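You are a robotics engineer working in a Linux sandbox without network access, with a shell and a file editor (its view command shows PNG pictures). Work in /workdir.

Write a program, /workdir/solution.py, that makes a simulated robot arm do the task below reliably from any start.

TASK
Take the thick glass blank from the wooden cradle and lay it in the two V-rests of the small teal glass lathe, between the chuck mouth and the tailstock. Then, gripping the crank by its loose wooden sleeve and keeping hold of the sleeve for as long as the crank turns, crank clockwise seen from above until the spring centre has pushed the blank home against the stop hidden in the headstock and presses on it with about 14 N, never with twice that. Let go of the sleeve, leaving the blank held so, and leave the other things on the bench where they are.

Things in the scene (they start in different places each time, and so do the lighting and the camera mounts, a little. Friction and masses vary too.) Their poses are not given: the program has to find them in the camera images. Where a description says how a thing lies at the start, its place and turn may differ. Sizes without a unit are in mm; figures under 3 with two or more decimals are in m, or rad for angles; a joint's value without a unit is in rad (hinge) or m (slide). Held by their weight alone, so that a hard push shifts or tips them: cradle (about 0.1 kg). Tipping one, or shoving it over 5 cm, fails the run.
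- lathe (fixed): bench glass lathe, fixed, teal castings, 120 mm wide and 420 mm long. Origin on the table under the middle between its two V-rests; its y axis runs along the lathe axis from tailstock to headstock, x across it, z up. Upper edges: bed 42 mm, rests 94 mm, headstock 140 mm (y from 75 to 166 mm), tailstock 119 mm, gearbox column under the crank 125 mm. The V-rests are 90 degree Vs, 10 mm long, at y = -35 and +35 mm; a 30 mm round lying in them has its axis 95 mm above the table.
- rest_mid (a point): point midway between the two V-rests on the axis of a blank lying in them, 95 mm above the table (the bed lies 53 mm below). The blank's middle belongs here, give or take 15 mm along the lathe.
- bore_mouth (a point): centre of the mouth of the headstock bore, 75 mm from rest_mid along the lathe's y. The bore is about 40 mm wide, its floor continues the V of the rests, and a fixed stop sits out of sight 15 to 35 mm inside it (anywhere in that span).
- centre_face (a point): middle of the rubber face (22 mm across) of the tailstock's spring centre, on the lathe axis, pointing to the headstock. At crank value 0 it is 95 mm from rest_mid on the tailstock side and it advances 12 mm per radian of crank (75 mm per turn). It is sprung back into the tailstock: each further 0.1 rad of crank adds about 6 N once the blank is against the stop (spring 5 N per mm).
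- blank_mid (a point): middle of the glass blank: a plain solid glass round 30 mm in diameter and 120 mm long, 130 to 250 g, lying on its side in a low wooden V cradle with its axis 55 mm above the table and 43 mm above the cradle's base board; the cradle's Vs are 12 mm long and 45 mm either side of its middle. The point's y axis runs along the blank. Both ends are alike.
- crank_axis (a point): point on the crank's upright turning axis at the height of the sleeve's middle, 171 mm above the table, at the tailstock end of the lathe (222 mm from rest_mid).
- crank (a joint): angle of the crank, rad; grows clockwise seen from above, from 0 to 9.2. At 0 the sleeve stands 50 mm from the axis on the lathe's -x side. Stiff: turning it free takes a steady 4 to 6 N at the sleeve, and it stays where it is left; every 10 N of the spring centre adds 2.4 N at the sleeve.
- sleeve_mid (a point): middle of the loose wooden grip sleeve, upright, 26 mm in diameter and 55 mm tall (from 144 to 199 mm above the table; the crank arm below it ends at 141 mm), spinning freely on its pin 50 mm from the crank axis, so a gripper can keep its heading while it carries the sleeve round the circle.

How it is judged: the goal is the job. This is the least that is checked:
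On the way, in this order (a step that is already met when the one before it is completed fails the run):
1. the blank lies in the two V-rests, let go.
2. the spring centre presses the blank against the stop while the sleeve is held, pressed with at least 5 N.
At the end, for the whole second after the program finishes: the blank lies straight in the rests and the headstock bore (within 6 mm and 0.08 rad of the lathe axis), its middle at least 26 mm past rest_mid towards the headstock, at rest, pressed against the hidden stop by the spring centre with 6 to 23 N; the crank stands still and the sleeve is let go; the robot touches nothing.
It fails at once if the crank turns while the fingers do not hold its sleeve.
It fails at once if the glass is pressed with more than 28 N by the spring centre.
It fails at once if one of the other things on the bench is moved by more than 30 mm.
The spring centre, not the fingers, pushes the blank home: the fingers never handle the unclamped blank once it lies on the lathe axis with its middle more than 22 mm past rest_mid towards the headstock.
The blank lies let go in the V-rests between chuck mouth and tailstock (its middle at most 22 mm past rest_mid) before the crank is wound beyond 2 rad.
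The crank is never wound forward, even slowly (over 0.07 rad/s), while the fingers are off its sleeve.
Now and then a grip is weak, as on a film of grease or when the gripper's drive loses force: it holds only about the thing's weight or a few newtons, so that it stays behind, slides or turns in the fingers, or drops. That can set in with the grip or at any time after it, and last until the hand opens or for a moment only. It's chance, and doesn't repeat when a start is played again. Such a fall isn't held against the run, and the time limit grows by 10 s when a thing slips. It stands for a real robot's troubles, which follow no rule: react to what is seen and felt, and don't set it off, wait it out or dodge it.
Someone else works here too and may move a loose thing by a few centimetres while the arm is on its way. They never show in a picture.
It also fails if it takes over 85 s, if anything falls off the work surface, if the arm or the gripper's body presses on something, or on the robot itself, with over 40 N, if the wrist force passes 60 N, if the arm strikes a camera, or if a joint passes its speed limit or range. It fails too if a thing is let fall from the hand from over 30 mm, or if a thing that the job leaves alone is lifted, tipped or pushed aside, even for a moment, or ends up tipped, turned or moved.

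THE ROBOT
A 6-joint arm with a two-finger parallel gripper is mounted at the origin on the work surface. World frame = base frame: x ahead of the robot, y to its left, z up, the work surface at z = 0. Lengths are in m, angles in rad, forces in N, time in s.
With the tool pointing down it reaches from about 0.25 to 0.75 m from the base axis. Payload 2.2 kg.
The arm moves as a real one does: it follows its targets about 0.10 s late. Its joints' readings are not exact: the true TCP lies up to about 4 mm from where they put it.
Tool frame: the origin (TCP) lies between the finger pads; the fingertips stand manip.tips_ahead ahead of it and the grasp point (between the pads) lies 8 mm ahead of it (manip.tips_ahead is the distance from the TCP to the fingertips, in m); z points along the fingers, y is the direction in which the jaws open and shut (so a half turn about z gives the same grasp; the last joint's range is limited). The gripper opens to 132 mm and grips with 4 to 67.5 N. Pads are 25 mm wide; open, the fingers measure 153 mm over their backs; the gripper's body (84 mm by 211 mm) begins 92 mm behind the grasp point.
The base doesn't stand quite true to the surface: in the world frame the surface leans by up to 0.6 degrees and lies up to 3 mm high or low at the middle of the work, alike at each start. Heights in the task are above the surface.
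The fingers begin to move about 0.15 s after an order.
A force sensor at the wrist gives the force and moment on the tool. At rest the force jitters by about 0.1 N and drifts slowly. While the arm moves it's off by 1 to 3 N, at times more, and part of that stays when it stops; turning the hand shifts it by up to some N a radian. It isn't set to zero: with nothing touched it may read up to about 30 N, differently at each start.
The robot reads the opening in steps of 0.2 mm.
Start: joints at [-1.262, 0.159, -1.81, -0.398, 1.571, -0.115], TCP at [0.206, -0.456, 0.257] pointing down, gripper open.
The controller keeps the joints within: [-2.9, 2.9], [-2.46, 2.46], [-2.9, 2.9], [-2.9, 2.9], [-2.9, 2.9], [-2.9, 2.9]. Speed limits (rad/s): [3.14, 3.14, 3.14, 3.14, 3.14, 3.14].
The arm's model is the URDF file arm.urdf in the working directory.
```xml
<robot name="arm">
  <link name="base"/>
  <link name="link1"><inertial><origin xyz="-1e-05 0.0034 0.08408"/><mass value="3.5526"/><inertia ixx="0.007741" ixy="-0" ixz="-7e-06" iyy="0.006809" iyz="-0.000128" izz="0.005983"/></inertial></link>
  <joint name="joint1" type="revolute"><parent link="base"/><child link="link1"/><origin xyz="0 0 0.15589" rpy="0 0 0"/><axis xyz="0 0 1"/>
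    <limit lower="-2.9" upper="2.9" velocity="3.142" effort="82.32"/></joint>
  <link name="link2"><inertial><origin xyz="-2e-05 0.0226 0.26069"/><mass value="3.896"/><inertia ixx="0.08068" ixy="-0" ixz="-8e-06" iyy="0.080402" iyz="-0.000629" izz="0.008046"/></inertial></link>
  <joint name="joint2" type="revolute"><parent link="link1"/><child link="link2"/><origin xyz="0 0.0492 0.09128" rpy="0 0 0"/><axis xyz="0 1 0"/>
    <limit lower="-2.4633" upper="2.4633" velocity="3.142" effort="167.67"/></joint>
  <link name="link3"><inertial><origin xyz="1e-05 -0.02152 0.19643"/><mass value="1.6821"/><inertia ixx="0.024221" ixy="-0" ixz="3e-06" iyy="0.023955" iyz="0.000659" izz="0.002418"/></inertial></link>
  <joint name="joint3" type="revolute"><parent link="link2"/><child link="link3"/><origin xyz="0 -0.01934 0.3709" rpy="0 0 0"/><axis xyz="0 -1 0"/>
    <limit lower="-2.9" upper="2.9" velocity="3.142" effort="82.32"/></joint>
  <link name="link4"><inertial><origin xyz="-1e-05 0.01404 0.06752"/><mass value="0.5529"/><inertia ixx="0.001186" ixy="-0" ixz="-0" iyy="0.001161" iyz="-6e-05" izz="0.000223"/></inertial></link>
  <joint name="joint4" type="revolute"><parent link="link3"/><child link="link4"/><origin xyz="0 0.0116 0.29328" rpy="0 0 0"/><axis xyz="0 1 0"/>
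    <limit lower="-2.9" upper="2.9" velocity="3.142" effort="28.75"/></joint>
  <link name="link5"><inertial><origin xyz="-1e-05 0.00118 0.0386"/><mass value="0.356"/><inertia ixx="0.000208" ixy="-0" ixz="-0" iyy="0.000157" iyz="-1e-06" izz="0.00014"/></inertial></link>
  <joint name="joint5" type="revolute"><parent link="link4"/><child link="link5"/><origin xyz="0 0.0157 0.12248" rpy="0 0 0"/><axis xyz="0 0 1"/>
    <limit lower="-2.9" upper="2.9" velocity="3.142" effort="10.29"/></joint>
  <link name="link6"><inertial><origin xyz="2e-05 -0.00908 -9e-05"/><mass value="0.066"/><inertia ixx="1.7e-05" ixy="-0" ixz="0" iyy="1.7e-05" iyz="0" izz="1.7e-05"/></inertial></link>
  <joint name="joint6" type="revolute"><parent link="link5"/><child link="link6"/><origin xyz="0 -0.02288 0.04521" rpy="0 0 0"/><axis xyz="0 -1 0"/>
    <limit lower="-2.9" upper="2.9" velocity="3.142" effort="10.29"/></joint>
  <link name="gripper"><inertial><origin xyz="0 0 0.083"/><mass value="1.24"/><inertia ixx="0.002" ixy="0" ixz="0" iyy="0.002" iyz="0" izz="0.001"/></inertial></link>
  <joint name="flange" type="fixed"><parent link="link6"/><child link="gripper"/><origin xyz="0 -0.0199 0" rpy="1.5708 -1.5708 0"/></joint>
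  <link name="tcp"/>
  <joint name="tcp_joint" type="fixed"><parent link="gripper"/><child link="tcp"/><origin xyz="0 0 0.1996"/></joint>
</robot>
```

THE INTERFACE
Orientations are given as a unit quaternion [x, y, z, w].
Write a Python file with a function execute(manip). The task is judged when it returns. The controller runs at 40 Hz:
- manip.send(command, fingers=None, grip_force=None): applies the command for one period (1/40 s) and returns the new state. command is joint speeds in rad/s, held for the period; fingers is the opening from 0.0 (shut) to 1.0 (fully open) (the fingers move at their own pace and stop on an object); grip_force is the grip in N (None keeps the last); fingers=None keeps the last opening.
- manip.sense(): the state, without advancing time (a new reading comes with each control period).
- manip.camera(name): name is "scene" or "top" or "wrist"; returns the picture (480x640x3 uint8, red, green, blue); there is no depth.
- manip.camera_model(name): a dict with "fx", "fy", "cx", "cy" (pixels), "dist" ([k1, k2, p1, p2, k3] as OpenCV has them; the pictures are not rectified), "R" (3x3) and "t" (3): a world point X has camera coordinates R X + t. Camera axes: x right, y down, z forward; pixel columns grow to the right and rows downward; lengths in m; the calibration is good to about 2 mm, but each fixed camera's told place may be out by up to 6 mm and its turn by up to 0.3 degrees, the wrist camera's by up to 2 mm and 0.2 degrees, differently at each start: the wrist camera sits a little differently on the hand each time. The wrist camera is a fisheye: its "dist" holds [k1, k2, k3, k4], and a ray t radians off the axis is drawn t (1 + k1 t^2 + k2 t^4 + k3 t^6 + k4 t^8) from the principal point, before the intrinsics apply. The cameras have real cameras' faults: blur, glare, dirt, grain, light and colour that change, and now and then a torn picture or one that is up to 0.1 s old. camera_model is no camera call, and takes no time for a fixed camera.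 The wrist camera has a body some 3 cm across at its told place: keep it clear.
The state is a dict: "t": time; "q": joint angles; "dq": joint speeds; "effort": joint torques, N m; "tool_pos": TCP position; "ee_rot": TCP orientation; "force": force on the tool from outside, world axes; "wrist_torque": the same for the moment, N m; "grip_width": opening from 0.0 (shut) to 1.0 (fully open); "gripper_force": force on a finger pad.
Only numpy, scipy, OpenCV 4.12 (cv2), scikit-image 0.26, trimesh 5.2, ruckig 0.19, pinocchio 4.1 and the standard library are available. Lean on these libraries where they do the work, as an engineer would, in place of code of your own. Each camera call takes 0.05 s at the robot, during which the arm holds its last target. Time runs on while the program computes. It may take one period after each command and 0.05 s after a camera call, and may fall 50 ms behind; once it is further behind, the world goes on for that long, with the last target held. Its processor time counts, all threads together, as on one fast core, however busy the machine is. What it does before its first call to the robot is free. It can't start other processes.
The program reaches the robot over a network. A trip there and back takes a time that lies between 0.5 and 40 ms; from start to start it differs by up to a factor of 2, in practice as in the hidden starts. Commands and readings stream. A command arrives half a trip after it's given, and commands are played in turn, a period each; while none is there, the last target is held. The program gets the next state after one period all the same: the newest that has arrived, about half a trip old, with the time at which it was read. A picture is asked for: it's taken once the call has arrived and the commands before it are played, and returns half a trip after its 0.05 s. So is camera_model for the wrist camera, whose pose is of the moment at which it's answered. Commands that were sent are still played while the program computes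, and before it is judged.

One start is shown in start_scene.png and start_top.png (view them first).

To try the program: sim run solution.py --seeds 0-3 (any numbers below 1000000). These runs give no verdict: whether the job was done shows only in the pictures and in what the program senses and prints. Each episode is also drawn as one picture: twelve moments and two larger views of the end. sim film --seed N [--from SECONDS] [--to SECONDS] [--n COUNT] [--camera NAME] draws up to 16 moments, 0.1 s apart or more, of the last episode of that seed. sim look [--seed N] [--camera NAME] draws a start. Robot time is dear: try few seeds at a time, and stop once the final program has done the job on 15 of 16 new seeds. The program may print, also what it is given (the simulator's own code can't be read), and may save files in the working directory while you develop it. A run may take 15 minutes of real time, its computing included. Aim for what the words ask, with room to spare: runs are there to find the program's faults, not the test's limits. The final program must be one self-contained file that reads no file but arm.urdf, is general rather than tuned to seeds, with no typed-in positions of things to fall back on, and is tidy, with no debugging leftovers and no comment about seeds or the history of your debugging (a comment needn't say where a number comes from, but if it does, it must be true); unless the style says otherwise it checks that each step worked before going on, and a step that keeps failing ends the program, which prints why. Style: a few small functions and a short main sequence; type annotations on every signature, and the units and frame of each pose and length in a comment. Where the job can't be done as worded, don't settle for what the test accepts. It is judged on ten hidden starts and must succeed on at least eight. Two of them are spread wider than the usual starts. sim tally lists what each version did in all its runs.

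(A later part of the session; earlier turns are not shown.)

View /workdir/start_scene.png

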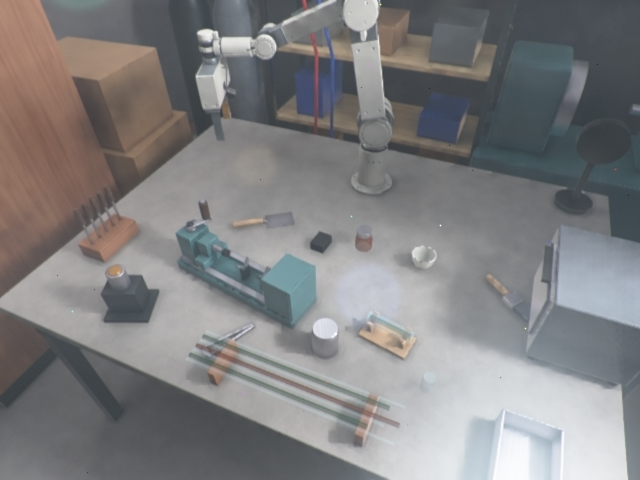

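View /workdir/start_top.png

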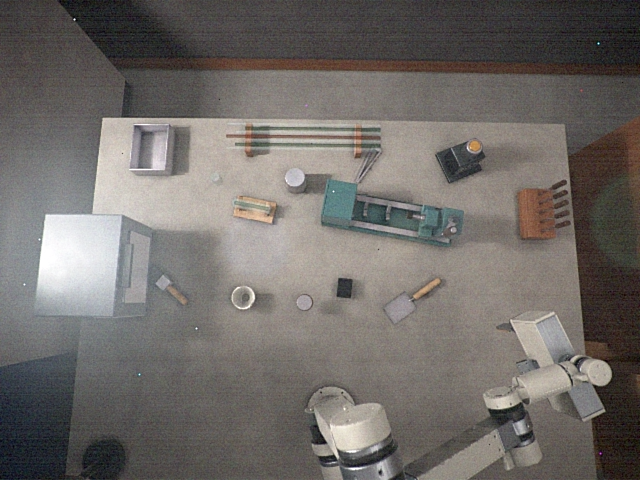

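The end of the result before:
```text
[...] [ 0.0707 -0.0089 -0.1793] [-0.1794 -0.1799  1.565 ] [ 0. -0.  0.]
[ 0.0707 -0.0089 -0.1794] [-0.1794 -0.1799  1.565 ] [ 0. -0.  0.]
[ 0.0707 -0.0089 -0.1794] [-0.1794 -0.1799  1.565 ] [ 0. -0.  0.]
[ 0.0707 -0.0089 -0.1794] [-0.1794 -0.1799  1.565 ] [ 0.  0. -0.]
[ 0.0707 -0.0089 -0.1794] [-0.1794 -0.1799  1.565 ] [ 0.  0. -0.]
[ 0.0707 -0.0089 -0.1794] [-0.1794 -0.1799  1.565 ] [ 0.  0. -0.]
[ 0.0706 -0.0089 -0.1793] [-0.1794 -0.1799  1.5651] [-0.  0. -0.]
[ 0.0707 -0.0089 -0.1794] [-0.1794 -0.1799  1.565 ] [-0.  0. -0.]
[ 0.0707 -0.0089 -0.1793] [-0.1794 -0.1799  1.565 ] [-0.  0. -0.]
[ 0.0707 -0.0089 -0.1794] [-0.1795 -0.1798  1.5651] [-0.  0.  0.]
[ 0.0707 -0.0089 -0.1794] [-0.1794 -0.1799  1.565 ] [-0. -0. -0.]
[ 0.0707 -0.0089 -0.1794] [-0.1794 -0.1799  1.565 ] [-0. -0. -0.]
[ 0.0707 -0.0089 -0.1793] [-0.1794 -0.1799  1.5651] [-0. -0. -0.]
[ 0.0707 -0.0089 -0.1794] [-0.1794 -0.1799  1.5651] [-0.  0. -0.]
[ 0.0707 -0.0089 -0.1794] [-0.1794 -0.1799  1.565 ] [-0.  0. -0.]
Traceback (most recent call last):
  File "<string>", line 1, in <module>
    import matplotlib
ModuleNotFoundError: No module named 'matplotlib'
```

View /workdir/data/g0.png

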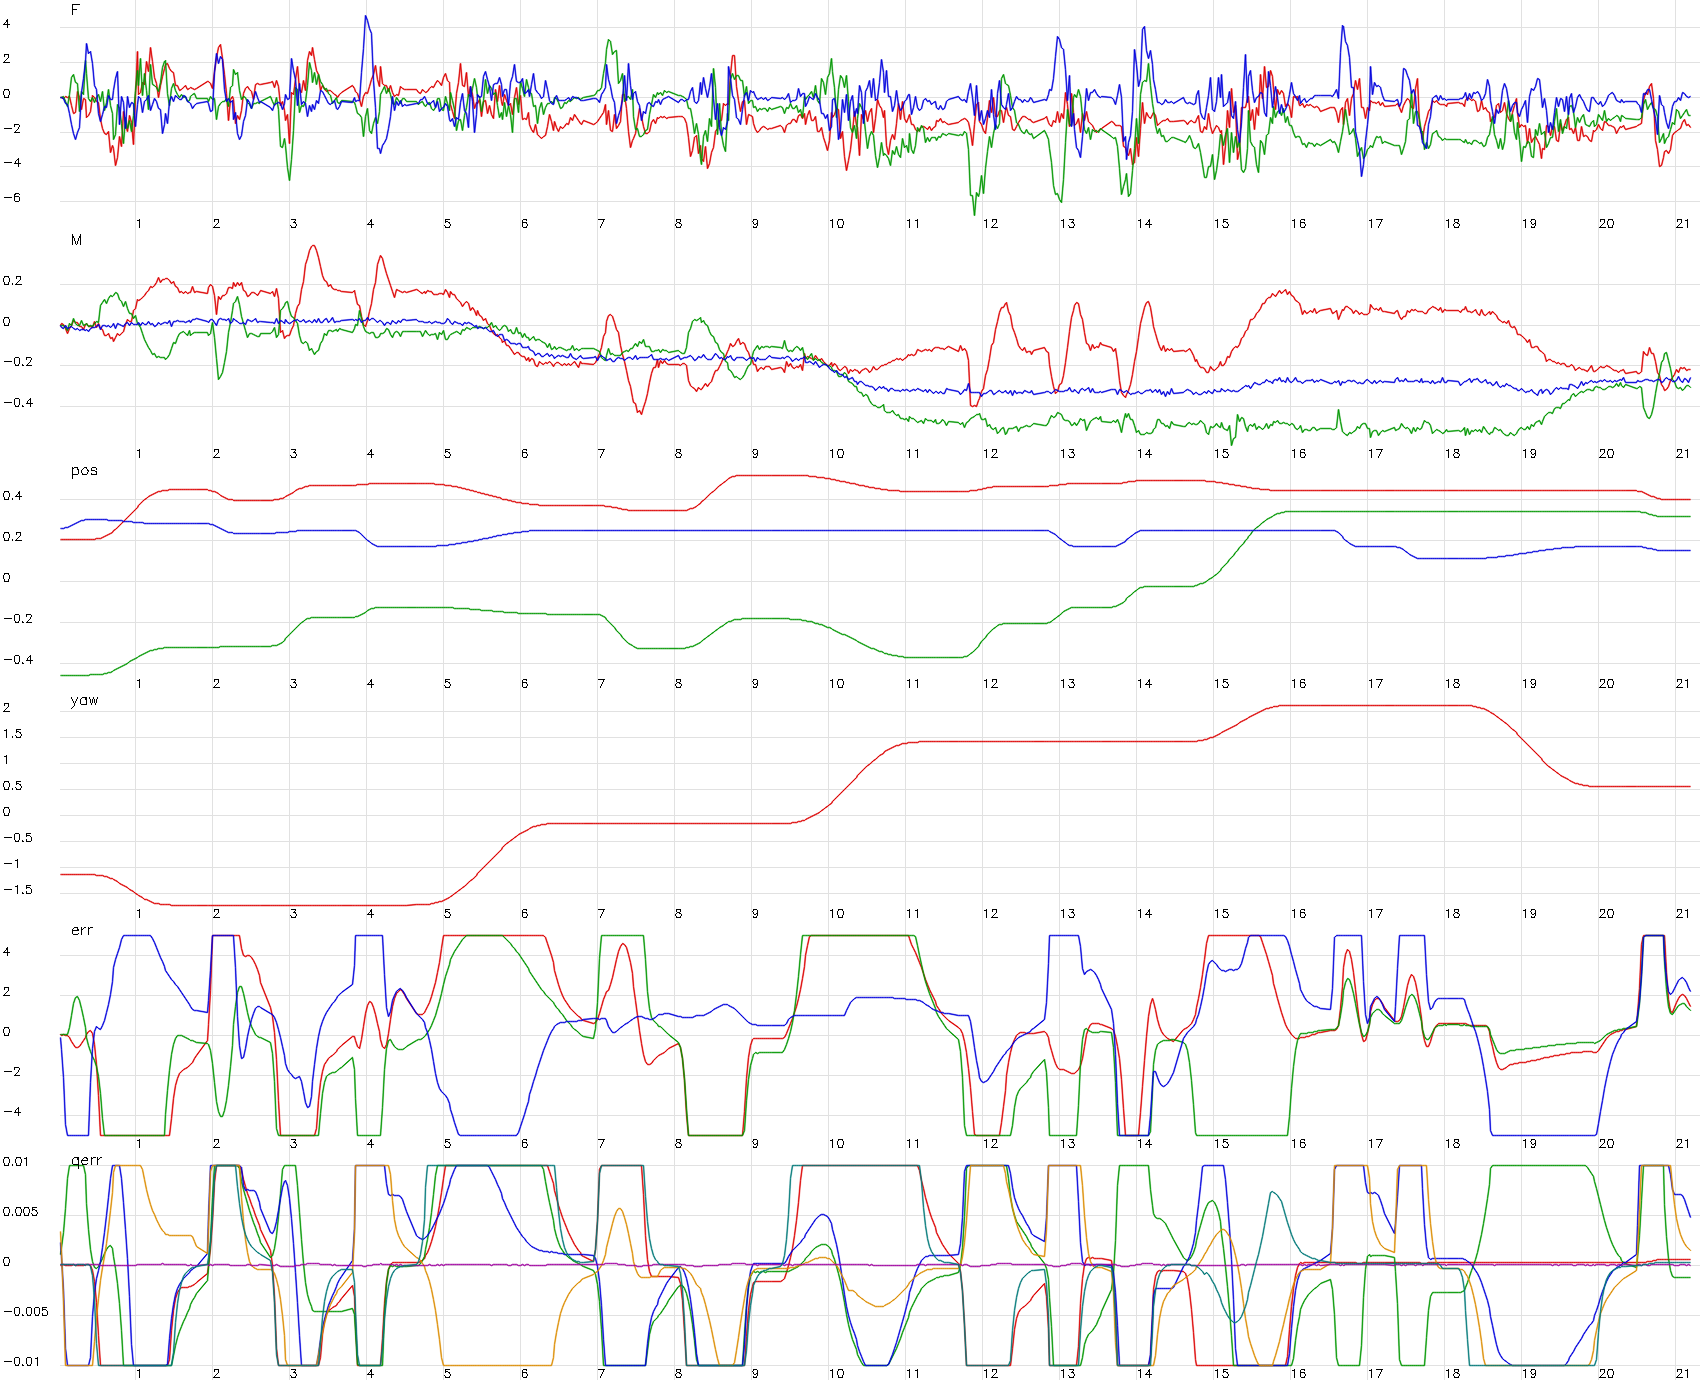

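```bash
cd /workdir; for s in 5 9 11 6 8 13; do sim look --seed $s --camera wrist;  sim look --seed $s --camera scene; done >/dev/null; python -c "
import cv2,numpy as np
ims=[cv2.imread('pics/look_%d.png'%i) for i in range(17,29)]
g=np.vstack([np.hstack(ims[i*4:i*4+4]) for i in range(3)])
cv2.imwrite('data/g.png',cv2.resize(g,None,fx=.78,fy=.78,interpolation=cv2.INTER_AREA))"
```

View /workdir/data/g.png

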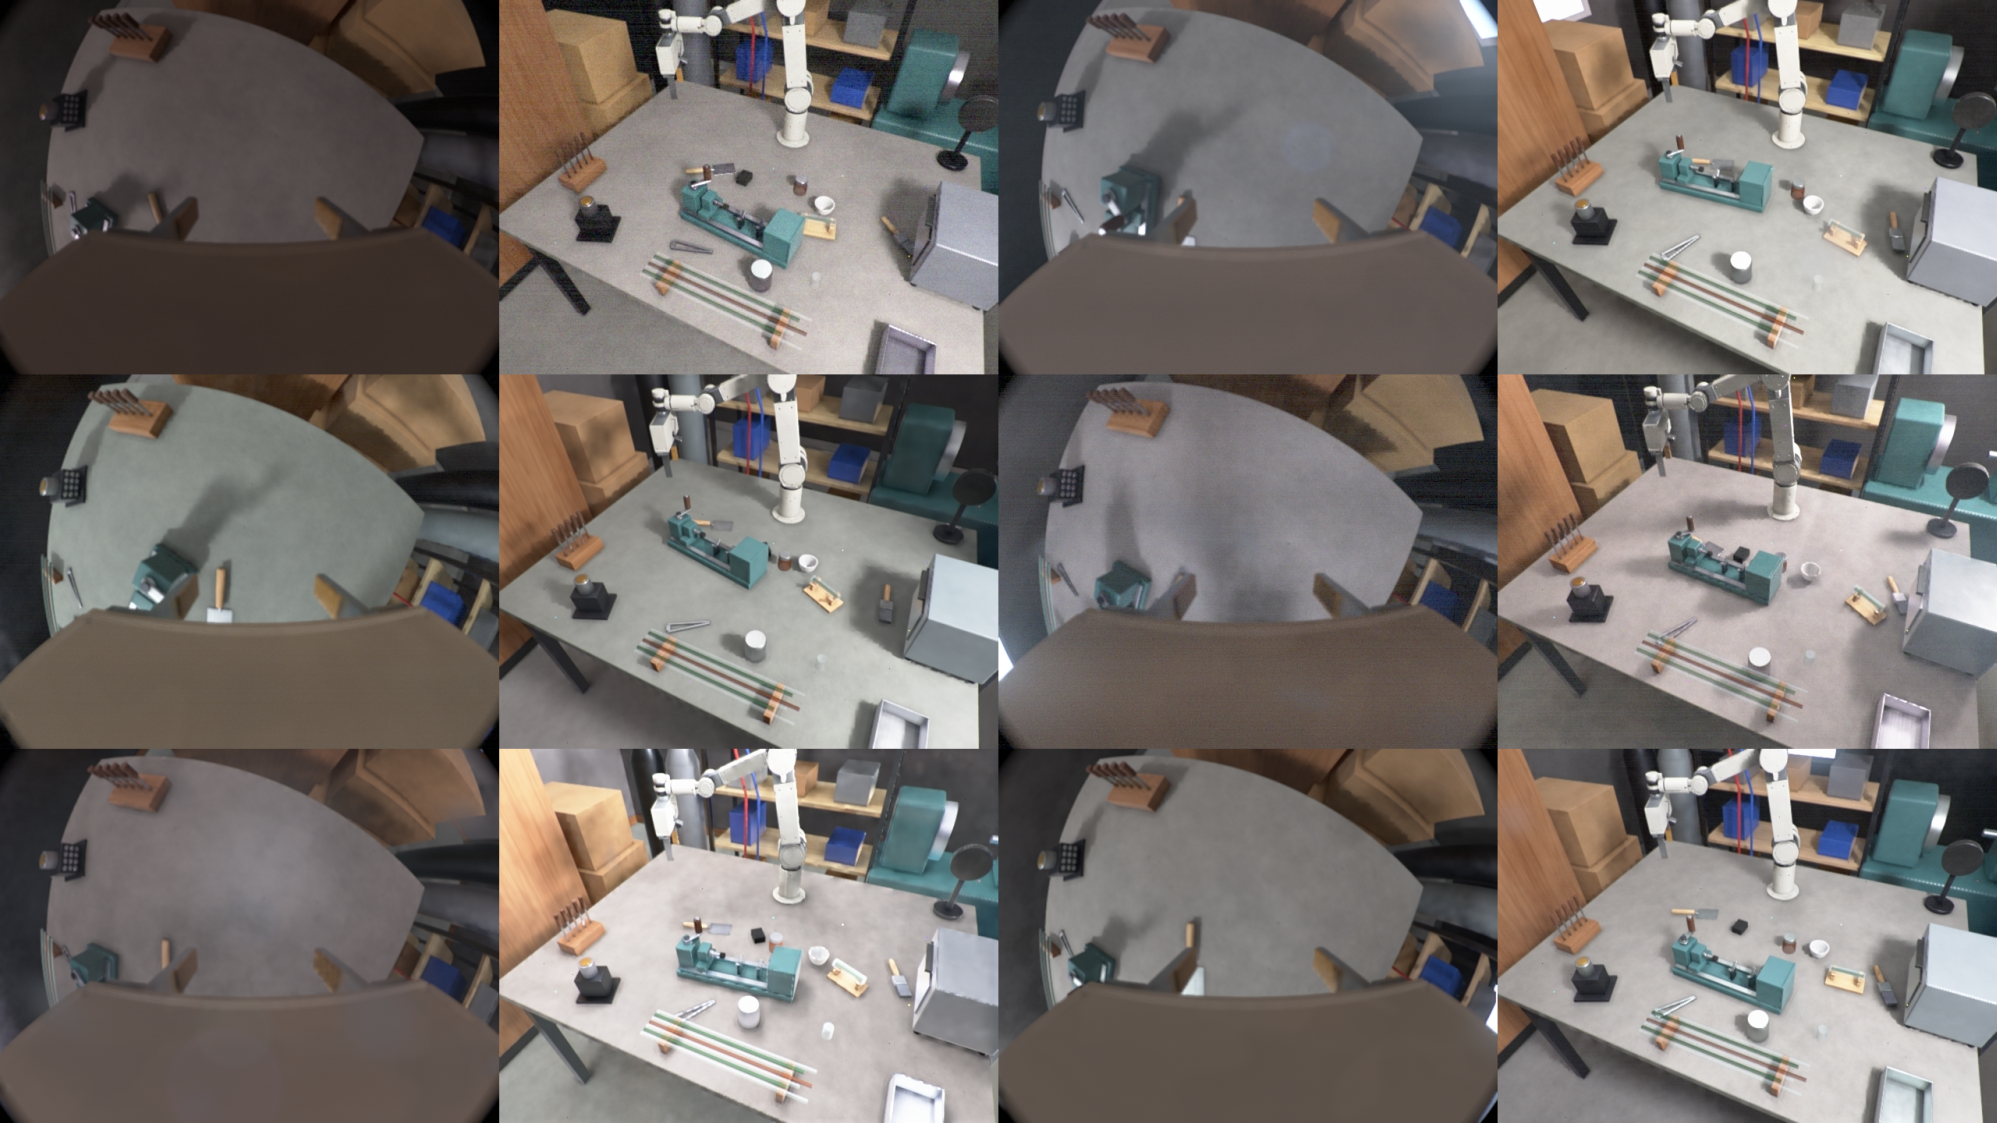

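```bash
cd /workdir; cat > dev/vis.py <<'E'
from dataclasses import dataclass
import cv2, numpy as np
from scipy.optimize import least_squares
from scipy.ndimage import map_coordinates
from geo import project
@dataclass
class View:
    image: np.ndarray
    model: dict
def to_world(pose,P):
    c,s=np.cos(pose[3]),np.sin(pose[3])
    return P@np.array([[s,-c,0],[c,s,0],[0,0,1.]])+pose[:3]
def rectify(view,pose,half,res):
    xs=np.arange(-round(half[0]/res),round(half[0]/res)+1)*res; ys=np.arange(-round(half[1]/res),round(half[1]/res)+1)*res
    X,Y=np.meshgrid(xs,ys); uv=project(view.model,to_world(pose,np.dstack([X,Y,0*X]))).astype(np.float32)
    return cv2.remap(view.image,uv,None,cv2.INTER_LINEAR,borderMode=cv2.BORDER_REPLICATE)
def prep(ims):
    im=np.median(np.array(ims,np.float32),0)
    im=cv2.GaussianBlur(im,(0,0),0.7)
    return np.log(im+15)
E
python - <<'E'
import sys; sys.path.insert(0,'dev')
from vis import *; import pickle,glob
d=pickle.load(open(glob.glob('data/p0_*')[0],'rb')); m=d['top'][0]
rows=[]
for i in [7,8,10,11,13,15]:
    v=View(prep([cv2.imread('pics/look_%d.png'%i)[:,:,::-1]]),m)
    r=rectify(v,np.array([.45,0,.05,0]),(.7,.36),.003)[::-1]; r=r-np.median(r,(0,1))
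    teal=(r[...,1]+r[...,2])/2-r[...,0]; wood=r[...,0]-r[...,2]; green=r[...,1]-(r[...,0]+r[...,2])/2
    rows.append(np.hstack([np.clip(128+r.mean(2)*150,0,255),np.clip(128+teal*300,0,255),np.clip(128+wood*300,0,255),np.clip(128+green*800,0,255)]))
cv2.imwrite('data/g.png',np.vstack(rows).astype(np.uint8))
E
```

View /workdir/data/g.png

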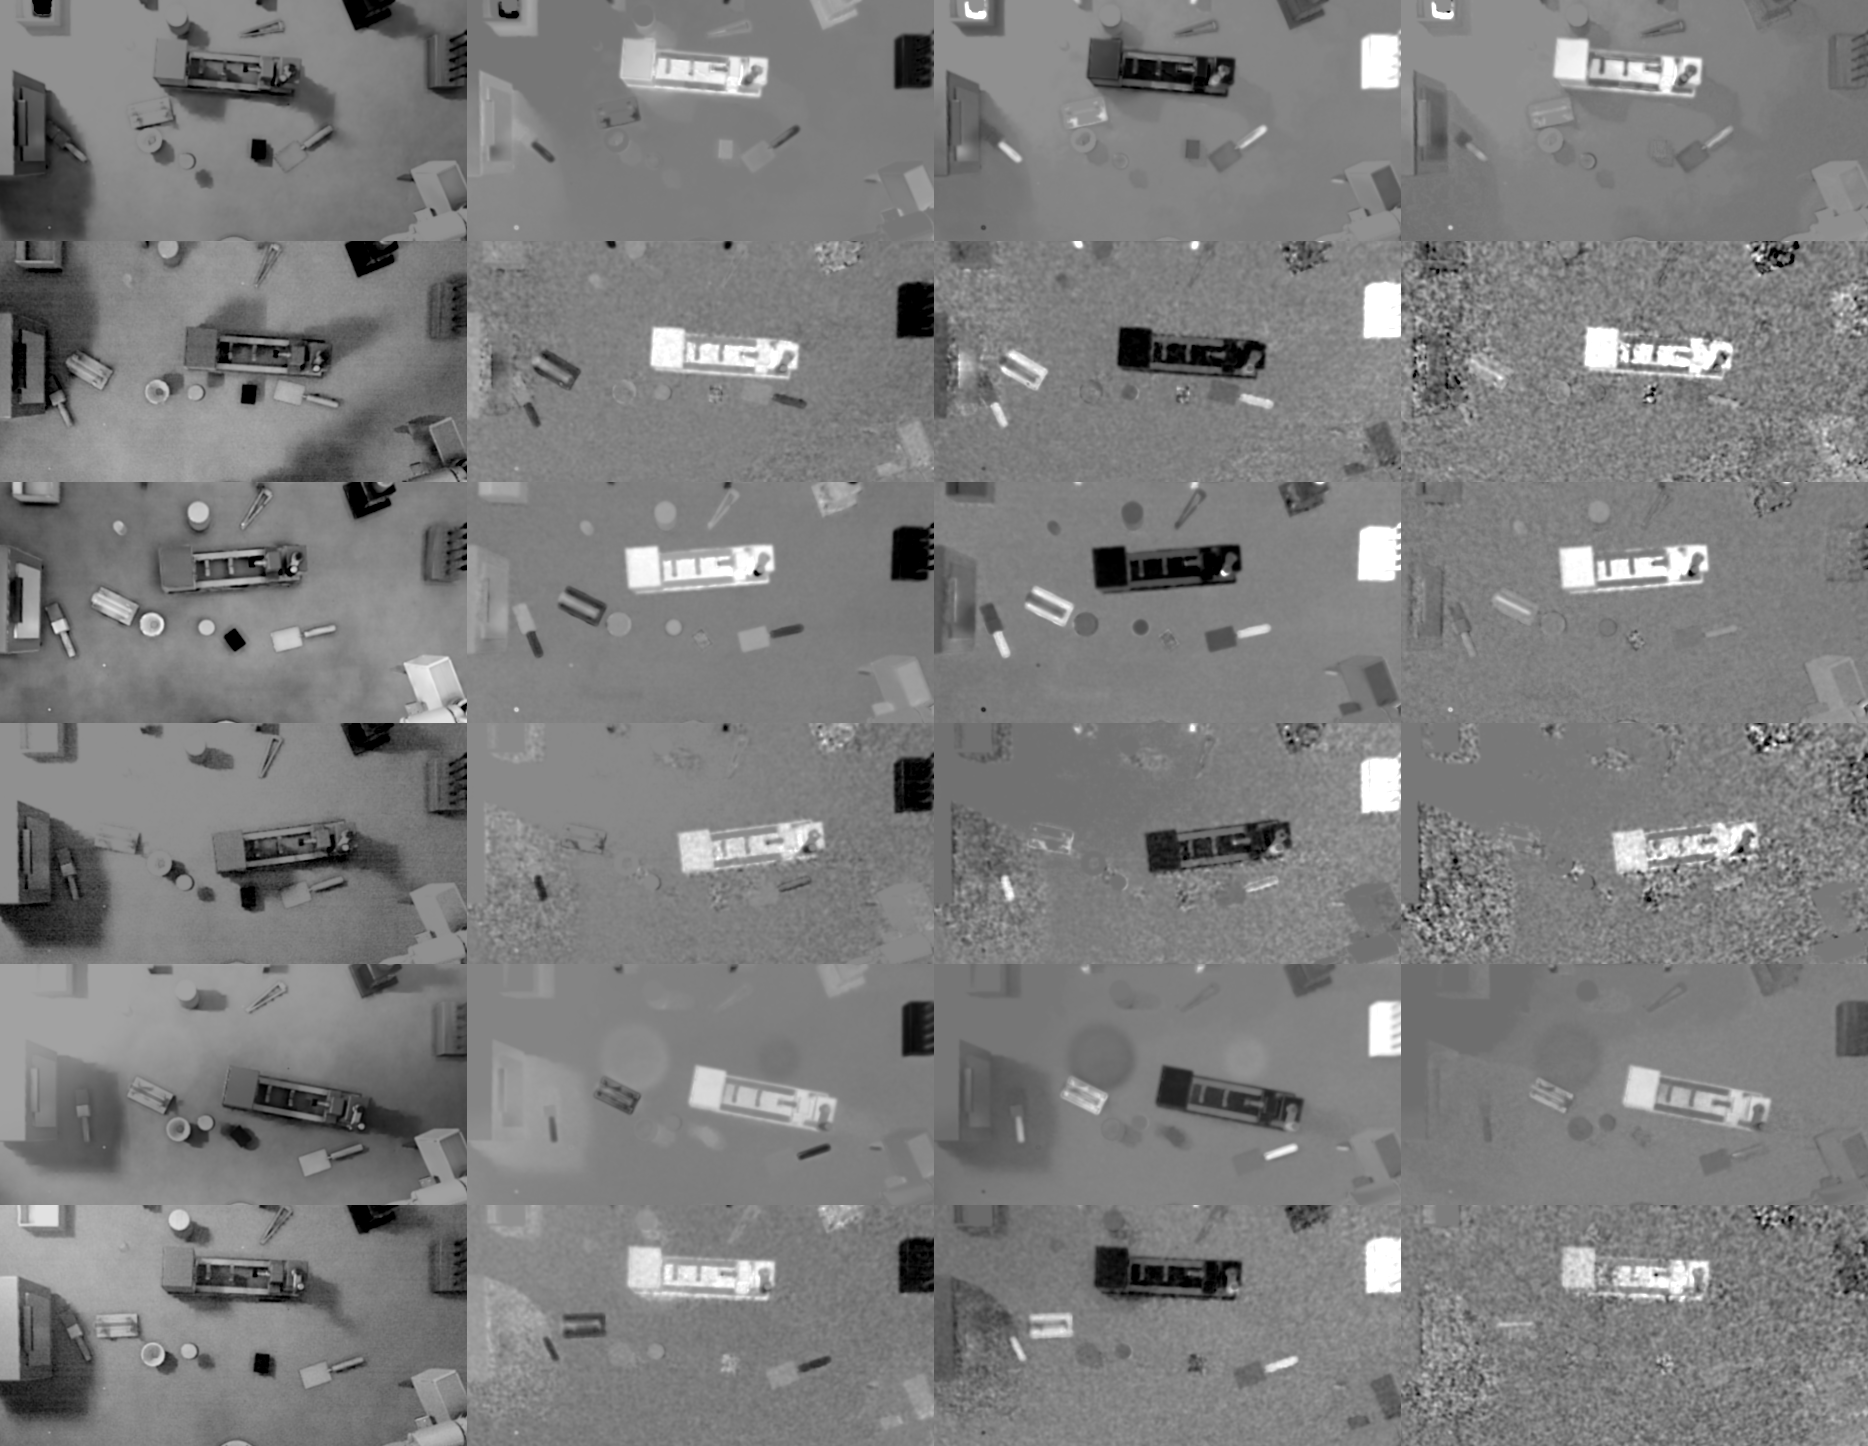

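```bash
cd /workdir; cat > dev/coarse.txt <<'E'
from dataclasses import dataclass
@dataclass
class View:
    image: np.ndarray
    model: dict
def project(m,X):
    P=X@m['R'].T+m['t']; d=m['dist']
    if len(d)==4:
        r=np.hypot(P[...,0],P[...,1])+1e-12; t=np.arctan2(r,P[...,2]); s=t*(1+d[0]*t**2+d[1]*t**4+d[2]*t**6+d[3]*t**8)/r
        x,y=P[...,0]*s,P[...,1]*s
    else:
        a,b=P[...,0]/P[...,2],P[...,1]/P[...,2]; r2=a*a+b*b; k=1+d[0]*r2+d[1]*r2**2+d[4]*r2**3
        x=a*k+2*d[2]*a*b+d[3]*(r2+2*a*a); y=b*k+d[2]*(r2+2*b*b)+2*d[3]*a*b
    return np.stack([m['fx']*x+m['cx'],m['fy']*y+m['cy']],-1)
def prep(ims):
    return np.log(cv2.GaussianBlur(np.median(np.array(ims,np.float32),0),(0,0),0.7)+15)
RES=.004
GX,GY=np.meshgrid(np.arange(0.1,.82,RES),np.arange(-.7,.7,RES))
def plan(v,z,w):
    uv=project(v.model,np.dstack([GX,GY,GX*0+z])).astype(np.float32)
    r=cv2.remap(v.image,uv,None,cv2.INTER_LINEAR,borderMode=cv2.BORDER_REPLICATE)@np.float32(w); return r-np.median(r)
def match(f,rects,n,span):
    R=max(np.hypot(max(-r[0],r[1]),max(-r[2],r[3])) for r in rects); k=np.arange(-int(R/RES),int(R/RES)+1)*RES; X,Y=np.meshgrid(k,k); best=(-9,)
    for h in np.arange(n)*span/n:
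        x=X*np.sin(h)-Y*np.cos(h); y=X*np.cos(h)+Y*np.sin(h); T=np.zeros(X.shape,np.float32)
        for x0,x1,y0,y1,v in rects: T[(x>x0)&(x<x1)&(y>y0)&(y<y1)]=v
        T[T>0]/=T[T>0].sum(); T[T<0]/=-T[T<0].sum()
        s=cv2.filter2D(f,-1,T); s[np.hypot(GX,GY)>.76]=-9; i=np.unravel_index(s.argmax(),s.shape)
        if s[i]>best[0]: best=(s[i],GX[i],GY[i],h)
    return best
LATHE=[(-.08,.08,-.275,.19,-1),(-.055,.055,-.25,.166,1),(-.052,-.03,-.135,.07,-1),(.03,.052,-.135,.07,-1)]
CRADLE=[(-.05,.05,-.08,.08,-1),(-.035,.035,-.065,.065,1)]
def coarse(top,scene):
    L=match(np.clip(plan(top,.09,[-1,.7,.3]),0,.25),LATHE,120,2*np.pi)
    C=match(sum(np.clip(plan(v,.012,[1,0,-1]),0,.3) for v in (top,scene)),CRADLE,36,np.pi)
    return L,C
E
cat dev/lib.txt dev/coarse.txt > dev/probe2.py; cat >> dev/probe2.py <<'E'
def execute(manip):
    np.set_printoptions(precision=4, suppress=True)
    a=Arm(manip); shots=[]
    def grab(c): shots.append((c,manip.camera_model(c),[manip.camera(c) for _ in range(3)])); return View(prep(shots[-1][2]),shots[-1][1])
    def shot(): a.wait(0.5); grab('wrist')
    Lc,C=coarse(grab('top'),grab('scene')); print(np.array(Lc),np.array(C),manip.sense()['t'])
    h=Lc[3]; ey=np.array([np.cos(h),np.sin(h)]); ex=np.array([ey[1],-ey[0]]); o=np.array(Lc[1:3])
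    def L(x,y,z,yaw): return np.r_[o+x*ex+y*ey,z,h+yaw]
    a.move(np.r_[a.p[:2],0.28,a.p[3]],fingers=.5)
    cy=C[3]-np.pi
    if np.arctan2(C[2],C[1])-cy>2.8: cy+=np.pi
    for p in [L(-0.01,-0.15,0.25,-np.pi),L(0,0.03,0.23,-np.pi),[C[1],C[2],.24,cy],[C[1],C[2],.13,cy]]:
        a.move(p,v=0.4); shot()
    pickle.dump((shots,Lc,C),open('data/p2_%d.pkl'%int(time.time()*1000),'wb'))
E
cat dev/lib.txt dev/coarse.txt > dev/t.py; cat >> dev/t.py <<'E'
import glob
d=pickle.load(open(glob.glob('data/p0_*')[0],'rb'))
t=time.process_time();print(coarse(*[View(prep(d[c][1]),d[c][0]) for c in('top','scene')]),time.process_time()-t)
E
python dev/t.py && sim run dev/probe2.py --seeds 5,6,8,9,11,13; ls data
```

```text
((np.float32(0.14992693), np.float64(0.4720000000000003), np.float64(-0.12399999999999944), np.float64(1.3613568165555772)), (np.float32(0.30624658), np.float64(0.4440000000000003), np.float64(0.348000000000001), np.float64(2.0943951023931953))) 0.729773239
seed 5: ran (9.25 s, 0.62 s of it while the program computed)
  peaks (forces smoothed over 0.04 s; joint_speed as a share of its limit): {'wrist_N': 4.12, 'joint_speed': 0.47}
  printed:
    [0.137  0.584  0.068  1.4661] [0.2683 0.472  0.26   1.7453] 0.9417
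seed 6: ran (11.12 s, 0.64 s of it while the program computed)
  peaks (forces smoothed over 0.04 s; joint_speed as a share of its limit): {'wrist_N': 4.18, 'joint_speed': 0.51}
  printed:
    [ 0.1572  0.472  -0.024   1.5184] [0.2426 0.428  0.444  1.0472] 0.95
seed 8: ran (9.94 s, 0.62 s of it while the program computed)
  peaks (forces smoothed over 0.04 s; joint_speed as a share of its limit): {'wrist_N': 4.18, 'joint_speed': 0.51}
  printed:
    [0.1456 0.536  0.04   1.6755] [ 0.2013  0.376  -0.292   1.5708] 0.9417
seed 9: ran (9.48 s, 0.66 s of it while the program computed)
  peaks (forces smoothed over 0.04 s; joint_speed as a share of its limit): {'wrist_N': 4.19, 'joint_speed': 0.46}
  printed:
    [ 0.1648  0.436  -0.096   1.6755] [0.1753 0.476  0.376  1.309 ] 0.975
seed 11: ran (8.84 s, 0.62 s of it while the program computed)
  peaks (forces smoothed over 0.04 s; joint_speed as a share of its limit): {'wrist_N': 4.18, 'joint_speed': 0.68}
  printed:
    [ 0.1381  0.4    -0.116   1.3614] [0.2164 0.424  0.28   1.1345] 0.9333
seed 13: ran (13.11 s, 0.54 s of it while the program computed)
  peaks (forces smoothed over 0.04 s; joint_speed as a share of its limit): {'wrist_N': 4.18, 'joint_speed': 0.63}
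  printed:
    [ 0.1351  0.58   -0.02    4.66  ] [0.3129 0.448  0.38   1.6581] 0.85
seed 5 drawn, picture: /workdir/pics/film_8_5.png
seed 6 drawn, picture: /workdir/pics/film_8_6.png
seed 8 drawn, picture: /workdir/pics/film_8_8.png
seed 9 drawn, picture: /workdir/pics/film_8_9.png
seed 11 drawn, picture: /workdir/pics/film_8_11.png
seed 13 drawn, picture: /workdir/pics/film_8_13.png
6 run
g.png
g0.png
g1.png
g2.png
p0_1799221934457.pkl
p1.pkl
p2_1799222207178.pkl
p2_1799222207879.pkl
p2_1799222207914.pkl
p2_1799222208723.pkl
p2_1799222221010.pkl
p2_1799222223713.pkl
```

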